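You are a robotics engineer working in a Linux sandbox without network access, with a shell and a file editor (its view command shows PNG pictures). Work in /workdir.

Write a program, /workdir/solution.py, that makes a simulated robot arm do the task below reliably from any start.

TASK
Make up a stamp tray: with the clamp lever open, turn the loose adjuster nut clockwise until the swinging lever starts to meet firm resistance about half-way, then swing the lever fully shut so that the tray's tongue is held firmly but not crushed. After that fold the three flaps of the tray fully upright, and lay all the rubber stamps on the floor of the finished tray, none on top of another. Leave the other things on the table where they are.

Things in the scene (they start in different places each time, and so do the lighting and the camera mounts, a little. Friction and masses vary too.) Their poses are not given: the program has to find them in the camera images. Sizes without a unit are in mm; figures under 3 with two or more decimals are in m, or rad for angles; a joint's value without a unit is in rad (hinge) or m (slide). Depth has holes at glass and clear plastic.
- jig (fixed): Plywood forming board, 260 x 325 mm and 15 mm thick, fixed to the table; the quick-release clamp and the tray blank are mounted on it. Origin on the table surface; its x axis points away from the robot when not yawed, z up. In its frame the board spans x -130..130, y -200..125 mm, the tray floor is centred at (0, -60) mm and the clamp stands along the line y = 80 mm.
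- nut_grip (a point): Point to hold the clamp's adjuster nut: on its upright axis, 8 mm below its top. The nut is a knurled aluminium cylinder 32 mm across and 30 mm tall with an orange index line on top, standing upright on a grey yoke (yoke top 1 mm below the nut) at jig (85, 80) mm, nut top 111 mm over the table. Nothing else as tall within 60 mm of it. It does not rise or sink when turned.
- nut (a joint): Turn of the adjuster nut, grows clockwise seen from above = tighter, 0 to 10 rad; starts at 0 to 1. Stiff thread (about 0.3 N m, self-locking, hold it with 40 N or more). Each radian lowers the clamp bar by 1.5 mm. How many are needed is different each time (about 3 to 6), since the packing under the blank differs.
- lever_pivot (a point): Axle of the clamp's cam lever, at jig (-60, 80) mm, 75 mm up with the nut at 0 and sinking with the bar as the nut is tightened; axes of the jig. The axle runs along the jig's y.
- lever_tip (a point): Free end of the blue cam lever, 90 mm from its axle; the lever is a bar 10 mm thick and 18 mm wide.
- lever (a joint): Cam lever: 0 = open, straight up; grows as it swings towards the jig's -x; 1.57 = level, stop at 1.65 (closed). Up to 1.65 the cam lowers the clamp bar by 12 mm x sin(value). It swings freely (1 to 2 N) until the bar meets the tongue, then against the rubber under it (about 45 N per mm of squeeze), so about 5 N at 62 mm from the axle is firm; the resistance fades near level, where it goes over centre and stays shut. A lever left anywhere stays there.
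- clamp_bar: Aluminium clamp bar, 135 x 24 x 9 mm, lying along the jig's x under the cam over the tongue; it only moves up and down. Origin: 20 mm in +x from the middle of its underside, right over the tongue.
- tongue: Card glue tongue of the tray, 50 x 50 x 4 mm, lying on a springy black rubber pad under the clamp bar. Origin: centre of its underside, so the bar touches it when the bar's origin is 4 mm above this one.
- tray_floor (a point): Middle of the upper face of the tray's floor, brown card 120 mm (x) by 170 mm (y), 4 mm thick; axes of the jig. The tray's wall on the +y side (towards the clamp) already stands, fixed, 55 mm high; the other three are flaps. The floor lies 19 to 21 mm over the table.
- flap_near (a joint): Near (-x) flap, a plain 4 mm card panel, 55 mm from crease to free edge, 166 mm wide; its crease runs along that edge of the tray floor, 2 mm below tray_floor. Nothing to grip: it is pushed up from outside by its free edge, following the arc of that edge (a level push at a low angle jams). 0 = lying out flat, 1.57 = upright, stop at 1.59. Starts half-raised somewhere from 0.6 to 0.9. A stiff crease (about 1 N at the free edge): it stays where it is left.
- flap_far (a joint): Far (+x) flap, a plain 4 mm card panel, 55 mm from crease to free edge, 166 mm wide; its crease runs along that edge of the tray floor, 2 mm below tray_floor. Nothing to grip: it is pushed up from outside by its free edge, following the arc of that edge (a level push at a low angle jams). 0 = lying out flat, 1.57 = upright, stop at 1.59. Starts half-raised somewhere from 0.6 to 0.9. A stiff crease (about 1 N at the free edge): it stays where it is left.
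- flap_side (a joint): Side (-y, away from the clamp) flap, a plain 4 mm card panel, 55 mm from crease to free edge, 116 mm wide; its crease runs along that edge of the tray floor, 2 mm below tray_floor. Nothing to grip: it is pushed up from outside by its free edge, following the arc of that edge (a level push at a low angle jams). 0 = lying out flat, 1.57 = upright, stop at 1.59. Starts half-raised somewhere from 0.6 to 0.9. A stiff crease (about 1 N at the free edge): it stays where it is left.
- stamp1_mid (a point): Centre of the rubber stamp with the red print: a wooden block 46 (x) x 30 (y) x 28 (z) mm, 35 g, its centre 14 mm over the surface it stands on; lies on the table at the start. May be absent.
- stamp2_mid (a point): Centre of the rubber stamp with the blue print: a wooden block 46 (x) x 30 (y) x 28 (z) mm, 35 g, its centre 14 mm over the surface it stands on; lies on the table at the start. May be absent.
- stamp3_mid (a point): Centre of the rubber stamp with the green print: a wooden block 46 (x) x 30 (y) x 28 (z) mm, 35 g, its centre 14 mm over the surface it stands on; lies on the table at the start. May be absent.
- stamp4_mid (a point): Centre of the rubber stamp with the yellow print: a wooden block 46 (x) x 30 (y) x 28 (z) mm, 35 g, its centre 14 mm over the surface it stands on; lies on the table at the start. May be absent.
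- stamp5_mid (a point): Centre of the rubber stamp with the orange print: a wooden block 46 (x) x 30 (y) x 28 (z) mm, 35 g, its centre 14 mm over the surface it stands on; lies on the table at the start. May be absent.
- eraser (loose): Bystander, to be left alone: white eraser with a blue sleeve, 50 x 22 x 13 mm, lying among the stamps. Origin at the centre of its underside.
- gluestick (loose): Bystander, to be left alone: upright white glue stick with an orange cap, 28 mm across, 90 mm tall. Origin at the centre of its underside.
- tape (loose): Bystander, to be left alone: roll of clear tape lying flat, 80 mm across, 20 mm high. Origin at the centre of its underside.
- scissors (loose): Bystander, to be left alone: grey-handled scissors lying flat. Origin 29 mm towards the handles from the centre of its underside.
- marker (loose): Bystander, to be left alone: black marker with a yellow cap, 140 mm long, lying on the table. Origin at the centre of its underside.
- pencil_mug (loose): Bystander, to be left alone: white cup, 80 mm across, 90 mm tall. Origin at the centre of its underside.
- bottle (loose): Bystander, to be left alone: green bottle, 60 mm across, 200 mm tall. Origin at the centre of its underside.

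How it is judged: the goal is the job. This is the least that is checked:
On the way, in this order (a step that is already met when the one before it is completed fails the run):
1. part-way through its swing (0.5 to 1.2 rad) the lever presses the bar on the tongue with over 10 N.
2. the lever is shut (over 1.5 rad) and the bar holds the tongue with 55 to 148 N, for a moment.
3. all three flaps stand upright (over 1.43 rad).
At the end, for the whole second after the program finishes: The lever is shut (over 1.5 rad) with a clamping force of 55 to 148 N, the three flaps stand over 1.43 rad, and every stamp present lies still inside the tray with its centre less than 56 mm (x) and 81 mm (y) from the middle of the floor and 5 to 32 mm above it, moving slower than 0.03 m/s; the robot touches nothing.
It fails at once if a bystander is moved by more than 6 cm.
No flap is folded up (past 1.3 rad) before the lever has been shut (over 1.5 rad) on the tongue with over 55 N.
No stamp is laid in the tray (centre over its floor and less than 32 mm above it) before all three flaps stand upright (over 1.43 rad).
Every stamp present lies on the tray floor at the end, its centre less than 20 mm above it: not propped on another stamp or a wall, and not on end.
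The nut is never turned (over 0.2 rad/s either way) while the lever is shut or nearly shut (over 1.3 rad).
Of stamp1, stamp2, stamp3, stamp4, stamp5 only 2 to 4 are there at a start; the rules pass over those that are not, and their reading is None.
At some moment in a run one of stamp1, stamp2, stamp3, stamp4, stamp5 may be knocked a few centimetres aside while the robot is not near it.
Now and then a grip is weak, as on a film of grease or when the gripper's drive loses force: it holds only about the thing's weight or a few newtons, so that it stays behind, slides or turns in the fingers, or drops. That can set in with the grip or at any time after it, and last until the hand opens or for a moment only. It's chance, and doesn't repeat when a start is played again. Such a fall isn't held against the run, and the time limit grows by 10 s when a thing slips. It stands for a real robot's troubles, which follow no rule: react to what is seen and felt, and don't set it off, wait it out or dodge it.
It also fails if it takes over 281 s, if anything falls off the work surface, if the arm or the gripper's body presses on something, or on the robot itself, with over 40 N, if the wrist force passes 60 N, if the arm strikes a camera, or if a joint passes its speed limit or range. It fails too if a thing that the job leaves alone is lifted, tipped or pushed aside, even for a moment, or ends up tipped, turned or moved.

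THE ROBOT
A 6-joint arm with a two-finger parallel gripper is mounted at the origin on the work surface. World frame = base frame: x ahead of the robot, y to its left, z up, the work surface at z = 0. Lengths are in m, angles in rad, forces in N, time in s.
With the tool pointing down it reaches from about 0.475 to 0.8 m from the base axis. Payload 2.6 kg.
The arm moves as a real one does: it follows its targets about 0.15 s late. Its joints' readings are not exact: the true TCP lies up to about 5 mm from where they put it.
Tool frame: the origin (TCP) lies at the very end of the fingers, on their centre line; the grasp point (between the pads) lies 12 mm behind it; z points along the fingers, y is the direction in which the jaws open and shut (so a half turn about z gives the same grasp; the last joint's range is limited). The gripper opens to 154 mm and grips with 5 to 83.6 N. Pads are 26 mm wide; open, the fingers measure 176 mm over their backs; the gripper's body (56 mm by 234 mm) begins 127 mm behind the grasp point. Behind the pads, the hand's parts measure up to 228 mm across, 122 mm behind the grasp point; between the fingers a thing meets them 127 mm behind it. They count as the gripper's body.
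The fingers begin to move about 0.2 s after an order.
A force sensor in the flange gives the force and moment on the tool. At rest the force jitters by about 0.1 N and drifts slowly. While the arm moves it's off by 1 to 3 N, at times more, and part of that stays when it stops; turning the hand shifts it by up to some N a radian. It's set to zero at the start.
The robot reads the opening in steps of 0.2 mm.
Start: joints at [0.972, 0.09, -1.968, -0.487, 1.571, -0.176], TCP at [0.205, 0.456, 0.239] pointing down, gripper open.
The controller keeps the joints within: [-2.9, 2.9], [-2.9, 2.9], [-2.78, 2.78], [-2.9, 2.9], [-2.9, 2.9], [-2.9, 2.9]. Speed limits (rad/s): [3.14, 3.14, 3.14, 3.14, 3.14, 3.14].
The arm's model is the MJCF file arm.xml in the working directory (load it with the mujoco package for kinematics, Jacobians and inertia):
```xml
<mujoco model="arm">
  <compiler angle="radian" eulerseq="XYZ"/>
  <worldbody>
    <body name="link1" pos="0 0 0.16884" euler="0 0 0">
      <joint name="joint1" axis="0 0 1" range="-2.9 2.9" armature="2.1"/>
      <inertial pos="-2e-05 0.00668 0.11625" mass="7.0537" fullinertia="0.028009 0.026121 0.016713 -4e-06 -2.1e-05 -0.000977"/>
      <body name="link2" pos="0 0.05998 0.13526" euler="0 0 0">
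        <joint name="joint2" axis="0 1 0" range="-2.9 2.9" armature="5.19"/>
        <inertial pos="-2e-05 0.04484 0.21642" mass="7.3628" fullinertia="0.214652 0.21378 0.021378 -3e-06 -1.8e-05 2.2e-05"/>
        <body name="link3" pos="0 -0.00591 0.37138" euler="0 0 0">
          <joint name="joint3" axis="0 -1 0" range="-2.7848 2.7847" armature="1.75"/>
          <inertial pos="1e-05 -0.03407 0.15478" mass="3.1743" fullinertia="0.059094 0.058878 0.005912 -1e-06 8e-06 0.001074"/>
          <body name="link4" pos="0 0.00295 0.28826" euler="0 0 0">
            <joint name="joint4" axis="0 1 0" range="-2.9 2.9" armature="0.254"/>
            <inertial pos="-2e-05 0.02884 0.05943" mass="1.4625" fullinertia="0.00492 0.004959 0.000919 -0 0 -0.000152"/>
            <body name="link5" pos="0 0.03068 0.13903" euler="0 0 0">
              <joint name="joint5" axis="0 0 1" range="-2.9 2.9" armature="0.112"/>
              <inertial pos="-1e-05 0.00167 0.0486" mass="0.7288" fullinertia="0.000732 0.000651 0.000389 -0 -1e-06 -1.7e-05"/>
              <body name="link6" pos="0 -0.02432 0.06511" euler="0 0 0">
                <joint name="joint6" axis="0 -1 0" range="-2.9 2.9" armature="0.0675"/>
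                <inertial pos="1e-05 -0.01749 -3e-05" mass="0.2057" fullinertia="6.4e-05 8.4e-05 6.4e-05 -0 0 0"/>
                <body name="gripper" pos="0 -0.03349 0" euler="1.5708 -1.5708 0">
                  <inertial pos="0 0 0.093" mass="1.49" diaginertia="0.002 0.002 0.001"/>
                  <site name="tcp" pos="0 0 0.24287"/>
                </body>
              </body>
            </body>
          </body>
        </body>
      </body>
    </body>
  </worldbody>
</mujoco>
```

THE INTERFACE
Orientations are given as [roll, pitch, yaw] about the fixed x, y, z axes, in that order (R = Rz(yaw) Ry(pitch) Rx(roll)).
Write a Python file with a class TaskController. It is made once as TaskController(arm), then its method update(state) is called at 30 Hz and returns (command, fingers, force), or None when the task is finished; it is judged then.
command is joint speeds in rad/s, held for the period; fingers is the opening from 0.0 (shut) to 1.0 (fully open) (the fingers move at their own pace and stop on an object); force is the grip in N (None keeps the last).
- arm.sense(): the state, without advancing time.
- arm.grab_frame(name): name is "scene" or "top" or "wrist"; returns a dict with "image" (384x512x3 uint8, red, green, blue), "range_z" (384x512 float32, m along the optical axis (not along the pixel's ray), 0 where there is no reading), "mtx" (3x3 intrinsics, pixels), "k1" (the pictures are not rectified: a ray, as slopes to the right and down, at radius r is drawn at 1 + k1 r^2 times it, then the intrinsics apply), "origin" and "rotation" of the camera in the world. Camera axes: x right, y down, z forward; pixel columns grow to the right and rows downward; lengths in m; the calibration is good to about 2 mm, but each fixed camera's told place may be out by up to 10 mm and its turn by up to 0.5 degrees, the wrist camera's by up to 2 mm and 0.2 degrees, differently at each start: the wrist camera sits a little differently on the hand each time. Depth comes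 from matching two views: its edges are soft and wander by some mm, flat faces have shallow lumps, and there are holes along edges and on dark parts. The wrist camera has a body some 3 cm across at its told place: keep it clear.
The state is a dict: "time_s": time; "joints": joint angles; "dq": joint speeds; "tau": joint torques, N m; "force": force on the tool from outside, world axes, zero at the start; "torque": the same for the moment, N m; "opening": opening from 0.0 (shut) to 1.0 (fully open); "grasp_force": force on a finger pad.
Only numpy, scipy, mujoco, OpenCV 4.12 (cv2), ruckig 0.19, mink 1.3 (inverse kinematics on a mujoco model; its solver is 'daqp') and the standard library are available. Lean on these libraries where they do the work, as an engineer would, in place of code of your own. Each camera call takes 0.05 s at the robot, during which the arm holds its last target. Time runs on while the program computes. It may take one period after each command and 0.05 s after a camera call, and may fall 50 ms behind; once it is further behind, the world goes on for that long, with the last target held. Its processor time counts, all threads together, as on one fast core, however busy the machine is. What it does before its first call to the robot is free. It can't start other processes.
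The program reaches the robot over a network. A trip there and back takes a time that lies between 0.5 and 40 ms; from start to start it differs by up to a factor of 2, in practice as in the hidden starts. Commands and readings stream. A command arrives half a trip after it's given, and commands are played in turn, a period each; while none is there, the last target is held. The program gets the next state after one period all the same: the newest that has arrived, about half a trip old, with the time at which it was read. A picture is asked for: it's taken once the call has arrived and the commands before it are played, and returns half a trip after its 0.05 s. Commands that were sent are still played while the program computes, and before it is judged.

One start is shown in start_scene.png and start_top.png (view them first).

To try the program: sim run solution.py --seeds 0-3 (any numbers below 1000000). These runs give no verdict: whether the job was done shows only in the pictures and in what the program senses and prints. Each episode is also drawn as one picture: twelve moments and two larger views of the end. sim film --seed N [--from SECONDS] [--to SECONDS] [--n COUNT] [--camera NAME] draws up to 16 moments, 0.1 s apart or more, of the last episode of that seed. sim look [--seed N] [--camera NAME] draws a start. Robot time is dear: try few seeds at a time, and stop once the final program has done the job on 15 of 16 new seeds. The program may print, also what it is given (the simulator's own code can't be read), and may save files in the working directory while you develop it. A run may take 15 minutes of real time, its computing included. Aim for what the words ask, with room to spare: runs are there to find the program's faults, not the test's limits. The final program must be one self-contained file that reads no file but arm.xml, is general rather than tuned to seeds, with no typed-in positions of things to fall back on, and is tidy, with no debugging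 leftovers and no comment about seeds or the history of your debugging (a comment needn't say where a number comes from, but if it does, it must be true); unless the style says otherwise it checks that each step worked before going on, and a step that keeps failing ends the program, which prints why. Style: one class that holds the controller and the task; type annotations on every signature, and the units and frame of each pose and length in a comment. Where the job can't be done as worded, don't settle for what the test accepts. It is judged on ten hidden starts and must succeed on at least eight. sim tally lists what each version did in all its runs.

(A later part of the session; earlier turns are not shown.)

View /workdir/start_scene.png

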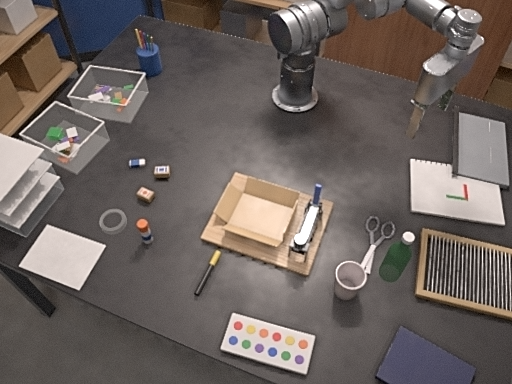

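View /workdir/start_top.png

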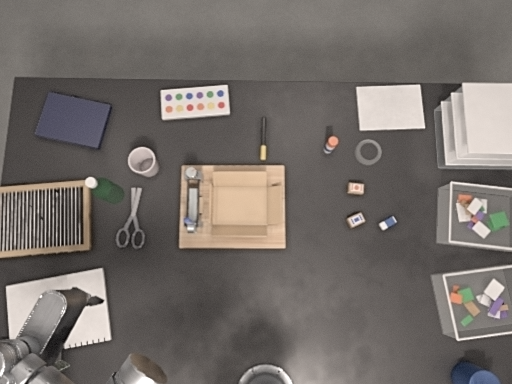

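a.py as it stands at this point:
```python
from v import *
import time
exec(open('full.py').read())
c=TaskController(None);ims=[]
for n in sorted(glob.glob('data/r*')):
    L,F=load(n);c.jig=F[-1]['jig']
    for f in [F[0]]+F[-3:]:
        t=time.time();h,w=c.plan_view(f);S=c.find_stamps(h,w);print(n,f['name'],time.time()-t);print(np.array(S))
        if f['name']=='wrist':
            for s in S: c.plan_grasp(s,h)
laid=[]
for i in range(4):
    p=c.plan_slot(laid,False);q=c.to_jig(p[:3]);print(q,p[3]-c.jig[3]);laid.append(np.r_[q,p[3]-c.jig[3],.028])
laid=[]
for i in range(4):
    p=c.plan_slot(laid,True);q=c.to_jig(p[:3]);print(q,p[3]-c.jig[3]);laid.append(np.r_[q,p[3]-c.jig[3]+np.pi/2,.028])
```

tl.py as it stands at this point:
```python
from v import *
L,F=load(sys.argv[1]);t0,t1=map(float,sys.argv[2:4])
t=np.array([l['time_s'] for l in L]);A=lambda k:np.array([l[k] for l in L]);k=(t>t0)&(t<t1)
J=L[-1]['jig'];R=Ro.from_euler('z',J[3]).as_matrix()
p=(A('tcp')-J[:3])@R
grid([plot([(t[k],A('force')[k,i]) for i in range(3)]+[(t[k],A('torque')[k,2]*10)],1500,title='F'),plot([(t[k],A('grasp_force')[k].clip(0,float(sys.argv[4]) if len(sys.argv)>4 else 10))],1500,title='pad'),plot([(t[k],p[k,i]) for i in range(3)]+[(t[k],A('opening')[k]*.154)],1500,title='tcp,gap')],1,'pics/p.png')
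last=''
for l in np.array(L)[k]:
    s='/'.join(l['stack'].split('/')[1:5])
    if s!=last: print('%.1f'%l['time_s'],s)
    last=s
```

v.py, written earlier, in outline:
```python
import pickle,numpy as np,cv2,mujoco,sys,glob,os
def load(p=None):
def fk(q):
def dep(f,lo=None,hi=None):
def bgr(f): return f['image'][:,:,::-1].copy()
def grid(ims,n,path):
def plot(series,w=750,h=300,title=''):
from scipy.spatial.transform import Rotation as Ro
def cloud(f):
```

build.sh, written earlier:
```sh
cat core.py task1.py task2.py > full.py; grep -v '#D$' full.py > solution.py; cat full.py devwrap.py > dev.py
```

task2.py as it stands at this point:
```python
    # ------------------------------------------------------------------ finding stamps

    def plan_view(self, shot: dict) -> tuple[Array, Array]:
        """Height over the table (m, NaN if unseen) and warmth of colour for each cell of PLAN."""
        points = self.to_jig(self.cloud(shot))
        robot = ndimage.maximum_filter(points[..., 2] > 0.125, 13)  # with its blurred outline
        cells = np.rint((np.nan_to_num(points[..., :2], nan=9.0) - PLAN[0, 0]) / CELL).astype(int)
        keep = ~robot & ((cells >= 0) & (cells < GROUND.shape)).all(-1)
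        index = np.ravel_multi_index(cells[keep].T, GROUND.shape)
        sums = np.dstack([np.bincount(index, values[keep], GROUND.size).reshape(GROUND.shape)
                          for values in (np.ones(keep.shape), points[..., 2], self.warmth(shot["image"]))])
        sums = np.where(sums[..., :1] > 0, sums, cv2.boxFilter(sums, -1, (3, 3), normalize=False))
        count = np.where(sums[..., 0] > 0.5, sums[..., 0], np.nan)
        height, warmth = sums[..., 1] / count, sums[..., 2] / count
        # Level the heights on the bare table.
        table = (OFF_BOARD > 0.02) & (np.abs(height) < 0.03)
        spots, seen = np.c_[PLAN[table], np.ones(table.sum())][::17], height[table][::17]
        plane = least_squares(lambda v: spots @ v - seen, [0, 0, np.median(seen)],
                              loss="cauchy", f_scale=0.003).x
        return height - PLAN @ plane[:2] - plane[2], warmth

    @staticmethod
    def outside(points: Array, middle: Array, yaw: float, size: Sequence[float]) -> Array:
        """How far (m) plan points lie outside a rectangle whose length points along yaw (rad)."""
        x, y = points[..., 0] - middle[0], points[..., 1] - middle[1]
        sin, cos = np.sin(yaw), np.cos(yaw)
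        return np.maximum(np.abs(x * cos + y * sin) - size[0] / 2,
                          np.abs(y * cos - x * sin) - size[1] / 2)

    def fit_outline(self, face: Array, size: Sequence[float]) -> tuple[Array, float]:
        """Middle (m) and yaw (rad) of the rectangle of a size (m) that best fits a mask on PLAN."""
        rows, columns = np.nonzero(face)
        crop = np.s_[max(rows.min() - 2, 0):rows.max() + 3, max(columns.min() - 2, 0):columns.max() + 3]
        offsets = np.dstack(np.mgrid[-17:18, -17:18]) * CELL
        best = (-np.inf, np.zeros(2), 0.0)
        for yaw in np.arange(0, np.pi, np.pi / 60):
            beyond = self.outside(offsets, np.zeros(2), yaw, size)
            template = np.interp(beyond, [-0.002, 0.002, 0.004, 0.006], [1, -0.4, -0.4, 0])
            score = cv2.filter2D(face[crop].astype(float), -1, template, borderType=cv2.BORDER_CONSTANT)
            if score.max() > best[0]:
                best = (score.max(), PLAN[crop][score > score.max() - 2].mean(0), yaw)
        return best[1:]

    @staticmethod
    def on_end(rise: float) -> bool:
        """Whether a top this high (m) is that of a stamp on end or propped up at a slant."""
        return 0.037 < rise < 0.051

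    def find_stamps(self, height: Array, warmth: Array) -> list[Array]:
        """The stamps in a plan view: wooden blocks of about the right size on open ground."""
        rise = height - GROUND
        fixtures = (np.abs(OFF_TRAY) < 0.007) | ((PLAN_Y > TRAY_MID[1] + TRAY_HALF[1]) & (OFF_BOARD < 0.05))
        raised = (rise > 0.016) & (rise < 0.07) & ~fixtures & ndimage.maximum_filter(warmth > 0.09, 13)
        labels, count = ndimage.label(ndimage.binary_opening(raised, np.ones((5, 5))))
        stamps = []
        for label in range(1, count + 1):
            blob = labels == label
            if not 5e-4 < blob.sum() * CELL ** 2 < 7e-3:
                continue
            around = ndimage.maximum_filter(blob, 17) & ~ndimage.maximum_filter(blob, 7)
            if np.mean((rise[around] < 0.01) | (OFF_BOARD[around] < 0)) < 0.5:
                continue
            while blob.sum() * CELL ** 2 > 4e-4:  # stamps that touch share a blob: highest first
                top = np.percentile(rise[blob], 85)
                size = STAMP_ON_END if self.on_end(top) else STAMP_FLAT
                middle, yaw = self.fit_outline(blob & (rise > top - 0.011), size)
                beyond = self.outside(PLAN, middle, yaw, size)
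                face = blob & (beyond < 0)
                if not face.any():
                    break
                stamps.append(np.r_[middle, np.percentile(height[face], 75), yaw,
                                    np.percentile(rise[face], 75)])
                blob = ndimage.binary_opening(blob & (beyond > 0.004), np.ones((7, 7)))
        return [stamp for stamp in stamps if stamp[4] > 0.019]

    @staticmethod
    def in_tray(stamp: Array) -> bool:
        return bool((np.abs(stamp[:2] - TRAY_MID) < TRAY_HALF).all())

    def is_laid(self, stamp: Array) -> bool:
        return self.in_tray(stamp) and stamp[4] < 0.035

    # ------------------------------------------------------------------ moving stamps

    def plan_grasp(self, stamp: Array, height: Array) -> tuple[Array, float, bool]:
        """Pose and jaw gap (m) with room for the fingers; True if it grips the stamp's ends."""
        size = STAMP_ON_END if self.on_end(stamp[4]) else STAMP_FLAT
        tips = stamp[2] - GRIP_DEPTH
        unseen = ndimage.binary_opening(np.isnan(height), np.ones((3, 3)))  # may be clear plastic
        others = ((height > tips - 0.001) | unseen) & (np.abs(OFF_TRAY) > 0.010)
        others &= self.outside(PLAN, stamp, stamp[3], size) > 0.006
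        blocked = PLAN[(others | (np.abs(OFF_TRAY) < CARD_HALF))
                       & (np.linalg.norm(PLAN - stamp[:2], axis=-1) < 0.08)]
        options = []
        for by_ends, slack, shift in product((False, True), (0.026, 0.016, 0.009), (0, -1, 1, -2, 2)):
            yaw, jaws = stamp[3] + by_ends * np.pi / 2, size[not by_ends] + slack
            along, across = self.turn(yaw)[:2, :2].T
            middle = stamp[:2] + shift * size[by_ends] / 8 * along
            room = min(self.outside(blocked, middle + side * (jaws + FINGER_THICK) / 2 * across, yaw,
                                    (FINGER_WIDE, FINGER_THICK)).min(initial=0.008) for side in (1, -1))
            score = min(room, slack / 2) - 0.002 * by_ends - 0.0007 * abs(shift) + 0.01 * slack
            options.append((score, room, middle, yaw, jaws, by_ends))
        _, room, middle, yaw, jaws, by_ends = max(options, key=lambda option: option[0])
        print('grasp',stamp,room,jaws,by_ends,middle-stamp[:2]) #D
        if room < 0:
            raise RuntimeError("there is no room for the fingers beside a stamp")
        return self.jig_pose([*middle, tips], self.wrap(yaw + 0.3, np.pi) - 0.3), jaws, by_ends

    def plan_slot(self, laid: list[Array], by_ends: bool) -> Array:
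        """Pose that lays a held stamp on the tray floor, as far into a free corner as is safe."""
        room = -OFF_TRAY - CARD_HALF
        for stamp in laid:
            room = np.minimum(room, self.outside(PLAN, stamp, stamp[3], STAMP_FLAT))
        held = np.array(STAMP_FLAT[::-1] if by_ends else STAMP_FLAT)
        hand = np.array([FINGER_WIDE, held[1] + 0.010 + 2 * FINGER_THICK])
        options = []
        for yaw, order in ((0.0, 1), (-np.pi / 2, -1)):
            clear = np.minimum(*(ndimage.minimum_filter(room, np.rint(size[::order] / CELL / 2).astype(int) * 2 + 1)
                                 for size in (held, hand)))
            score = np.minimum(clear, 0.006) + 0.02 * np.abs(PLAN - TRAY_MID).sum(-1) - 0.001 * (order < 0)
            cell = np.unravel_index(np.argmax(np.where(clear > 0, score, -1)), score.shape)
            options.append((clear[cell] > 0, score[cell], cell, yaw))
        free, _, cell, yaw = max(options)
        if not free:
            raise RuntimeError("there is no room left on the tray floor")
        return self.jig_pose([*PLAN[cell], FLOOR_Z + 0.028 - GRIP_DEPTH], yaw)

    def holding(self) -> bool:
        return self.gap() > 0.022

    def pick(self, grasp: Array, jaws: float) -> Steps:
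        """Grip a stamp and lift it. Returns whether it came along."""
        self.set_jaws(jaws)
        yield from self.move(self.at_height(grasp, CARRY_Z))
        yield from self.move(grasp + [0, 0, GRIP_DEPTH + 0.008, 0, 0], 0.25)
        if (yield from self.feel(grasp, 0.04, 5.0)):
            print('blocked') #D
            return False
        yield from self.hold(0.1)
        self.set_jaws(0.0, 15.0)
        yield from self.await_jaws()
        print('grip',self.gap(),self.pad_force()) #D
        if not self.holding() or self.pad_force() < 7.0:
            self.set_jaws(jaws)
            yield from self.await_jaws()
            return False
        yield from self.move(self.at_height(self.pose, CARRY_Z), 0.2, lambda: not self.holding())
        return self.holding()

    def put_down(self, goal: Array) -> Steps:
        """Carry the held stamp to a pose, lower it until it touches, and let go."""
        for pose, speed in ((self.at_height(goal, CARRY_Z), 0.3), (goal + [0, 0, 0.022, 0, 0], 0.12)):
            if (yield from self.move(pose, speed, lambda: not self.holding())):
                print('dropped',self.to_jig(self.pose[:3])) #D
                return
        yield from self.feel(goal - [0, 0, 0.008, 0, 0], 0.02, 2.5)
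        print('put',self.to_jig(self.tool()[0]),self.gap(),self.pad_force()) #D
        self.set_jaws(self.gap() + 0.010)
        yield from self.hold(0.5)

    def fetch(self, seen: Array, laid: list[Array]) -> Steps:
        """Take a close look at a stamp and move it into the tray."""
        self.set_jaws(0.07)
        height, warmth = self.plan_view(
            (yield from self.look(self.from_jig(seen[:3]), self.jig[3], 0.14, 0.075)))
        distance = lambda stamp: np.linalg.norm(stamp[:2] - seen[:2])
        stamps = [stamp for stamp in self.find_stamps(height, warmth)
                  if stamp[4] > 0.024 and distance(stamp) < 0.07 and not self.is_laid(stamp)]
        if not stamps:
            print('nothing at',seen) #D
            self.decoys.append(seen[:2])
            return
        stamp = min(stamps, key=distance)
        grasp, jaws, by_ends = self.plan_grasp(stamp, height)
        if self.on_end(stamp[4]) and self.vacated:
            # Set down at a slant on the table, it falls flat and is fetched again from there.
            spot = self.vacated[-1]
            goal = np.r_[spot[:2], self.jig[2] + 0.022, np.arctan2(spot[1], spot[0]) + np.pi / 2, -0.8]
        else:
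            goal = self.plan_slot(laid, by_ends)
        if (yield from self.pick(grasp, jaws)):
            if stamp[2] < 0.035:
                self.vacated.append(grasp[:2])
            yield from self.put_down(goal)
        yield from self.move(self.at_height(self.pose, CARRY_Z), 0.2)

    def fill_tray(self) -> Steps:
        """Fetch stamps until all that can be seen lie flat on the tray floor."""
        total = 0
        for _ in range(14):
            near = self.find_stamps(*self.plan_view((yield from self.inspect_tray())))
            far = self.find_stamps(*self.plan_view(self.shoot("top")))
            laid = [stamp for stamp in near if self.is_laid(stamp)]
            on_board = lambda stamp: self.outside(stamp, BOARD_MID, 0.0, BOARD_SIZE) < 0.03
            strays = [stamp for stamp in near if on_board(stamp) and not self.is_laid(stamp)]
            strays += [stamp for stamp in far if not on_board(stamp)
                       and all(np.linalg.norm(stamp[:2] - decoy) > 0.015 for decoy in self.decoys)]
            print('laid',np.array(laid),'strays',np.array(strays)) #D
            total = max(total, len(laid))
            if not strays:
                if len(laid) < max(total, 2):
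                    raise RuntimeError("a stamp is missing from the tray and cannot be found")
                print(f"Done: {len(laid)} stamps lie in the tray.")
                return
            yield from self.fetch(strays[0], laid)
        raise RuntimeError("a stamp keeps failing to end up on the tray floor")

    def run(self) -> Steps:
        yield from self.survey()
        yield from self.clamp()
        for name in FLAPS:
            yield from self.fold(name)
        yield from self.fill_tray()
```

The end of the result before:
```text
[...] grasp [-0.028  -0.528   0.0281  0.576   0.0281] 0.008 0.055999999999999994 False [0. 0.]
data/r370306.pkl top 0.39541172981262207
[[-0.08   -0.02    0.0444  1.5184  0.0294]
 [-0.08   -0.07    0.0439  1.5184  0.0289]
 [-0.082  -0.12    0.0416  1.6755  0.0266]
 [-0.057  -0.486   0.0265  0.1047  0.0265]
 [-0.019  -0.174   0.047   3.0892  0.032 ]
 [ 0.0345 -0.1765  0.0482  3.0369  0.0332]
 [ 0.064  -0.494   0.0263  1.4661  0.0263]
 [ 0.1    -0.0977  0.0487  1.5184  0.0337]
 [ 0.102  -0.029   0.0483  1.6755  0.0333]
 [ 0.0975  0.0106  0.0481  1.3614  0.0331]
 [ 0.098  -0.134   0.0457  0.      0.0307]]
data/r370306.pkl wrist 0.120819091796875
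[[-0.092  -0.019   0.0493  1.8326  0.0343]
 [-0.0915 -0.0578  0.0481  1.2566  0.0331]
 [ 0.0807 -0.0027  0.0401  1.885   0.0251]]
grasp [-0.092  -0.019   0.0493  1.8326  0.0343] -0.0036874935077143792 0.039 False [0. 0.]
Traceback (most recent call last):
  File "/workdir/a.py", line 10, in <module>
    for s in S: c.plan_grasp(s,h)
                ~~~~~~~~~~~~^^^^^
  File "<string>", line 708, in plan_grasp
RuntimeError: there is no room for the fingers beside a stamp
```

```bash
cd /workdir; python - <<'E'
s=open('task2.py').read()
a=s.index("        total = 0\n");b=s.index("            yield from self.fetch(strays[0]")
s=s[:a]+'''        first: list[Array] = []
        for _ in range(14):
            near = self.find_stamps(*self.plan_view((yield from self.inspect_tray())))
            far = [stamp for stamp in self.find_stamps(*self.plan_view(self.shoot("top")))
                   if self.outside(stamp, BOARD_MID, 0.0, BOARD_SIZE) > 0.02]
            first = first or far
            laid = [stamp for stamp in near if self.is_laid(stamp)]
            strays = [stamp for stamp in near + far if not (self.is_laid(stamp) or self.is_decoy(stamp))]
            print('laid',[s.round(3).tolist() for s in laid],'strays',len(strays)) #D
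            if not strays:
                if len(laid) < max(2, sum(not self.is_decoy(stamp) for stamp in first)):
                    raise RuntimeError("a stamp is missing from the tray and cannot be found")
                print(f"Done: {len(laid)} stamps lie in the tray.")
                return
'''+s[b:]
s=s.replace("self.fetch(strays[0], laid)","self.fetch(min(strays, key=lambda stamp: np.linalg.norm(stamp[:2] - TRAY_MID)), laid)")
s=s.replace('''    # ------------------------------------------------------------------ moving stamps''','''    def is_decoy(self, stamp: Array) -> bool:
        return any(np.linalg.norm(stamp[:2] - decoy) < 0.015 for decoy in self.decoys)

    # ------------------------------------------------------------------ moving stamps''')
open('task2.py','w').write(s)
E
sh build.sh; sed -i 's/^for n in sorted(glob.glob(.data\/r\*.)):/for n in []:/' a.py; python a.py; sim run dev.py --seeds 6-7
```

```text
[-0.028 -0.016  0.026] 0.0
[-0.028 -0.104  0.026] 0.0
[ 0.028 -0.016  0.026] 0.0
[ 0.028 -0.104  0.026] 0.0
[-0.036 -0.024  0.026] 0.0
[-0.036 -0.096  0.026] 0.0
[ 0.036 -0.024  0.026] 0.0
[ 0.036 -0.096  0.026] 0.0
seed 6: ran (111.8 s, 0.51 s of it while the program computed)
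  peaks (forces smoothed over 0.04 s; joint_speed as a share of its limit): {'wrist_N': 23.18, 'joint_speed': 0.65}
  printed:
    data/r392798.pkl
    fits [array([ 0.5502,  0.1041, -0.0008, -0.0382]), array([ 0.5486,  0.1097, -0.0009, -0.0379])] [-0.0027  0.0009  0.    ]
    touch -0.0011335113068550867
    nut 0.34153330928543735 11.575
    nut 2.925831893139516 21.7333
    bite 0.898562378935945 2.1473112779856454 0.3356702153946486 [1.0063 3.3044]
    shut 1.6309358139794627 4.869562337407842 1.5834181105859833
    far 0.0007393106265228336
    near 0.0009451654995046022
    side -0.0023342028936883183
    flaps [1.5109 1.6227 1.6439] 55.5417
    laid [] strays 3
    grasp [-0.026  -0.306   0.0282  1.0472  0.0282] 0.008 0.055999999999999994 False [0. 0.]
    grip 0.029986689994815966 4.752550944685936
    flaps [1.5154 1.6181 1.6402] 65.4333
    laid [] strays 3
    grasp [-0.024  -0.307   0.0281  1.0472  0.0281] 0.008 0.055999999999999994 False [0. 0.]
    grip 0.029836003110419902 14.99503880739212
    put [-0.0274 -0.0149  0.0267] 0.029836003110419902 14.99704509973526
    flaps [1.5167 1.6077 1.6394] 79.725
    laid [[-0.028, -0.014, 0.049, 3.089, 0.029]] strays 2
    grasp [-0.0233 -0.4833  0.0281  1.9897  0.0281] 0.008 0.055999999999999994 False [0. 0.]
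    grip 0.029986689994815966 14.912500530481339
    put [-0.0261 -0.1033  0.027 ] 0.029836003110419902 14.96850460767746
    flaps [1.5136 1.6171 1.6383] 94.8333
    laid [[-0.027, -0.014, 0.049, 3.089, 0.029], [-0.023, -0.105, 0.049, 3.089, 0.029]] strays 1
    grasp [ 0.072  -0.484   0.0282  0.2618  0.0282] 0.008 0.055999999999999994 False [0. 0.]
    grip 0.029836003110419902 14.997199326753616
    put [ 0.0294 -0.015   0.0206] 0.029836003110419902 18.495926216396015
    flaps [1.5127 1.6133 1.6392] 110.3
    laid [[-0.026, -0.014, 0.048, 3.089, 0.028], [-0.024, -0.104, 0.049, 0.052, 0.029], [0.028, -0.014, 0.048, 0.0, 0.028]] strays 0
    Done: 3 stamps lie in the tray.
seed 7: ran (31.5 s)
  peaks (forces smoothed over 0.04 s; joint_speed as a share of its limit): {'wrist_N': 16.08, 'joint_speed': 0.56}
  printed:
    data/r351161.pkl
    fits [array([ 0.5534,  0.1495, -0.0026, -0.0963]), array([ 0.553 ,  0.1544, -0.0027, -0.0963])] [-0.0024  0.0005  0.    ]
    touch 0.000589690022578554
    nut 0.8439404681981997 11.3167
    nut 2.8475256335780816 20.7417
    bite 1.1150477110938928 1.6107060031588787 0.09668769079726819 [1.2331 2.8541]
    Stopped at 30 s: the lever did not open
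seed 6 drawn, picture: /workdir/pics/film_9_6.png
seed 7 drawn, picture: /workdir/pics/film_9_7.png
2 run
```

```bash
cd /workdir; python tl.py data/r351161.pkl 23 32; cp pics/p.png pics/p1.png;  python tl.py data/r392798.pkl 40 112 20 >/dev/null; python - <<'E'
from v import *
L,F=load('data/r351161.pkl');L2,F2=load('data/r392798.pkl')
grid([bgr(F[-1])]+[bgr(f) for f in F2 if 'view_tray' in f['stack']][::4],3,'pics/m.png')
E
```

View /workdir/pics/p1.png

View /workdir/pics/p.png

View /workdir/pics/m.png

```text
23.0 clamp/try_lever/move/follow
23.2 clamp/try_lever/swing/follow
26.9 clamp/try_lever
27.2 clamp/open_lever/move/follow
28.3 clamp/open_lever/swing/follow
28.4 clamp/open_lever/hold
28.6 clamp/open_lever/move/follow
29.9 clamp/open_lever/hold
30.1
```

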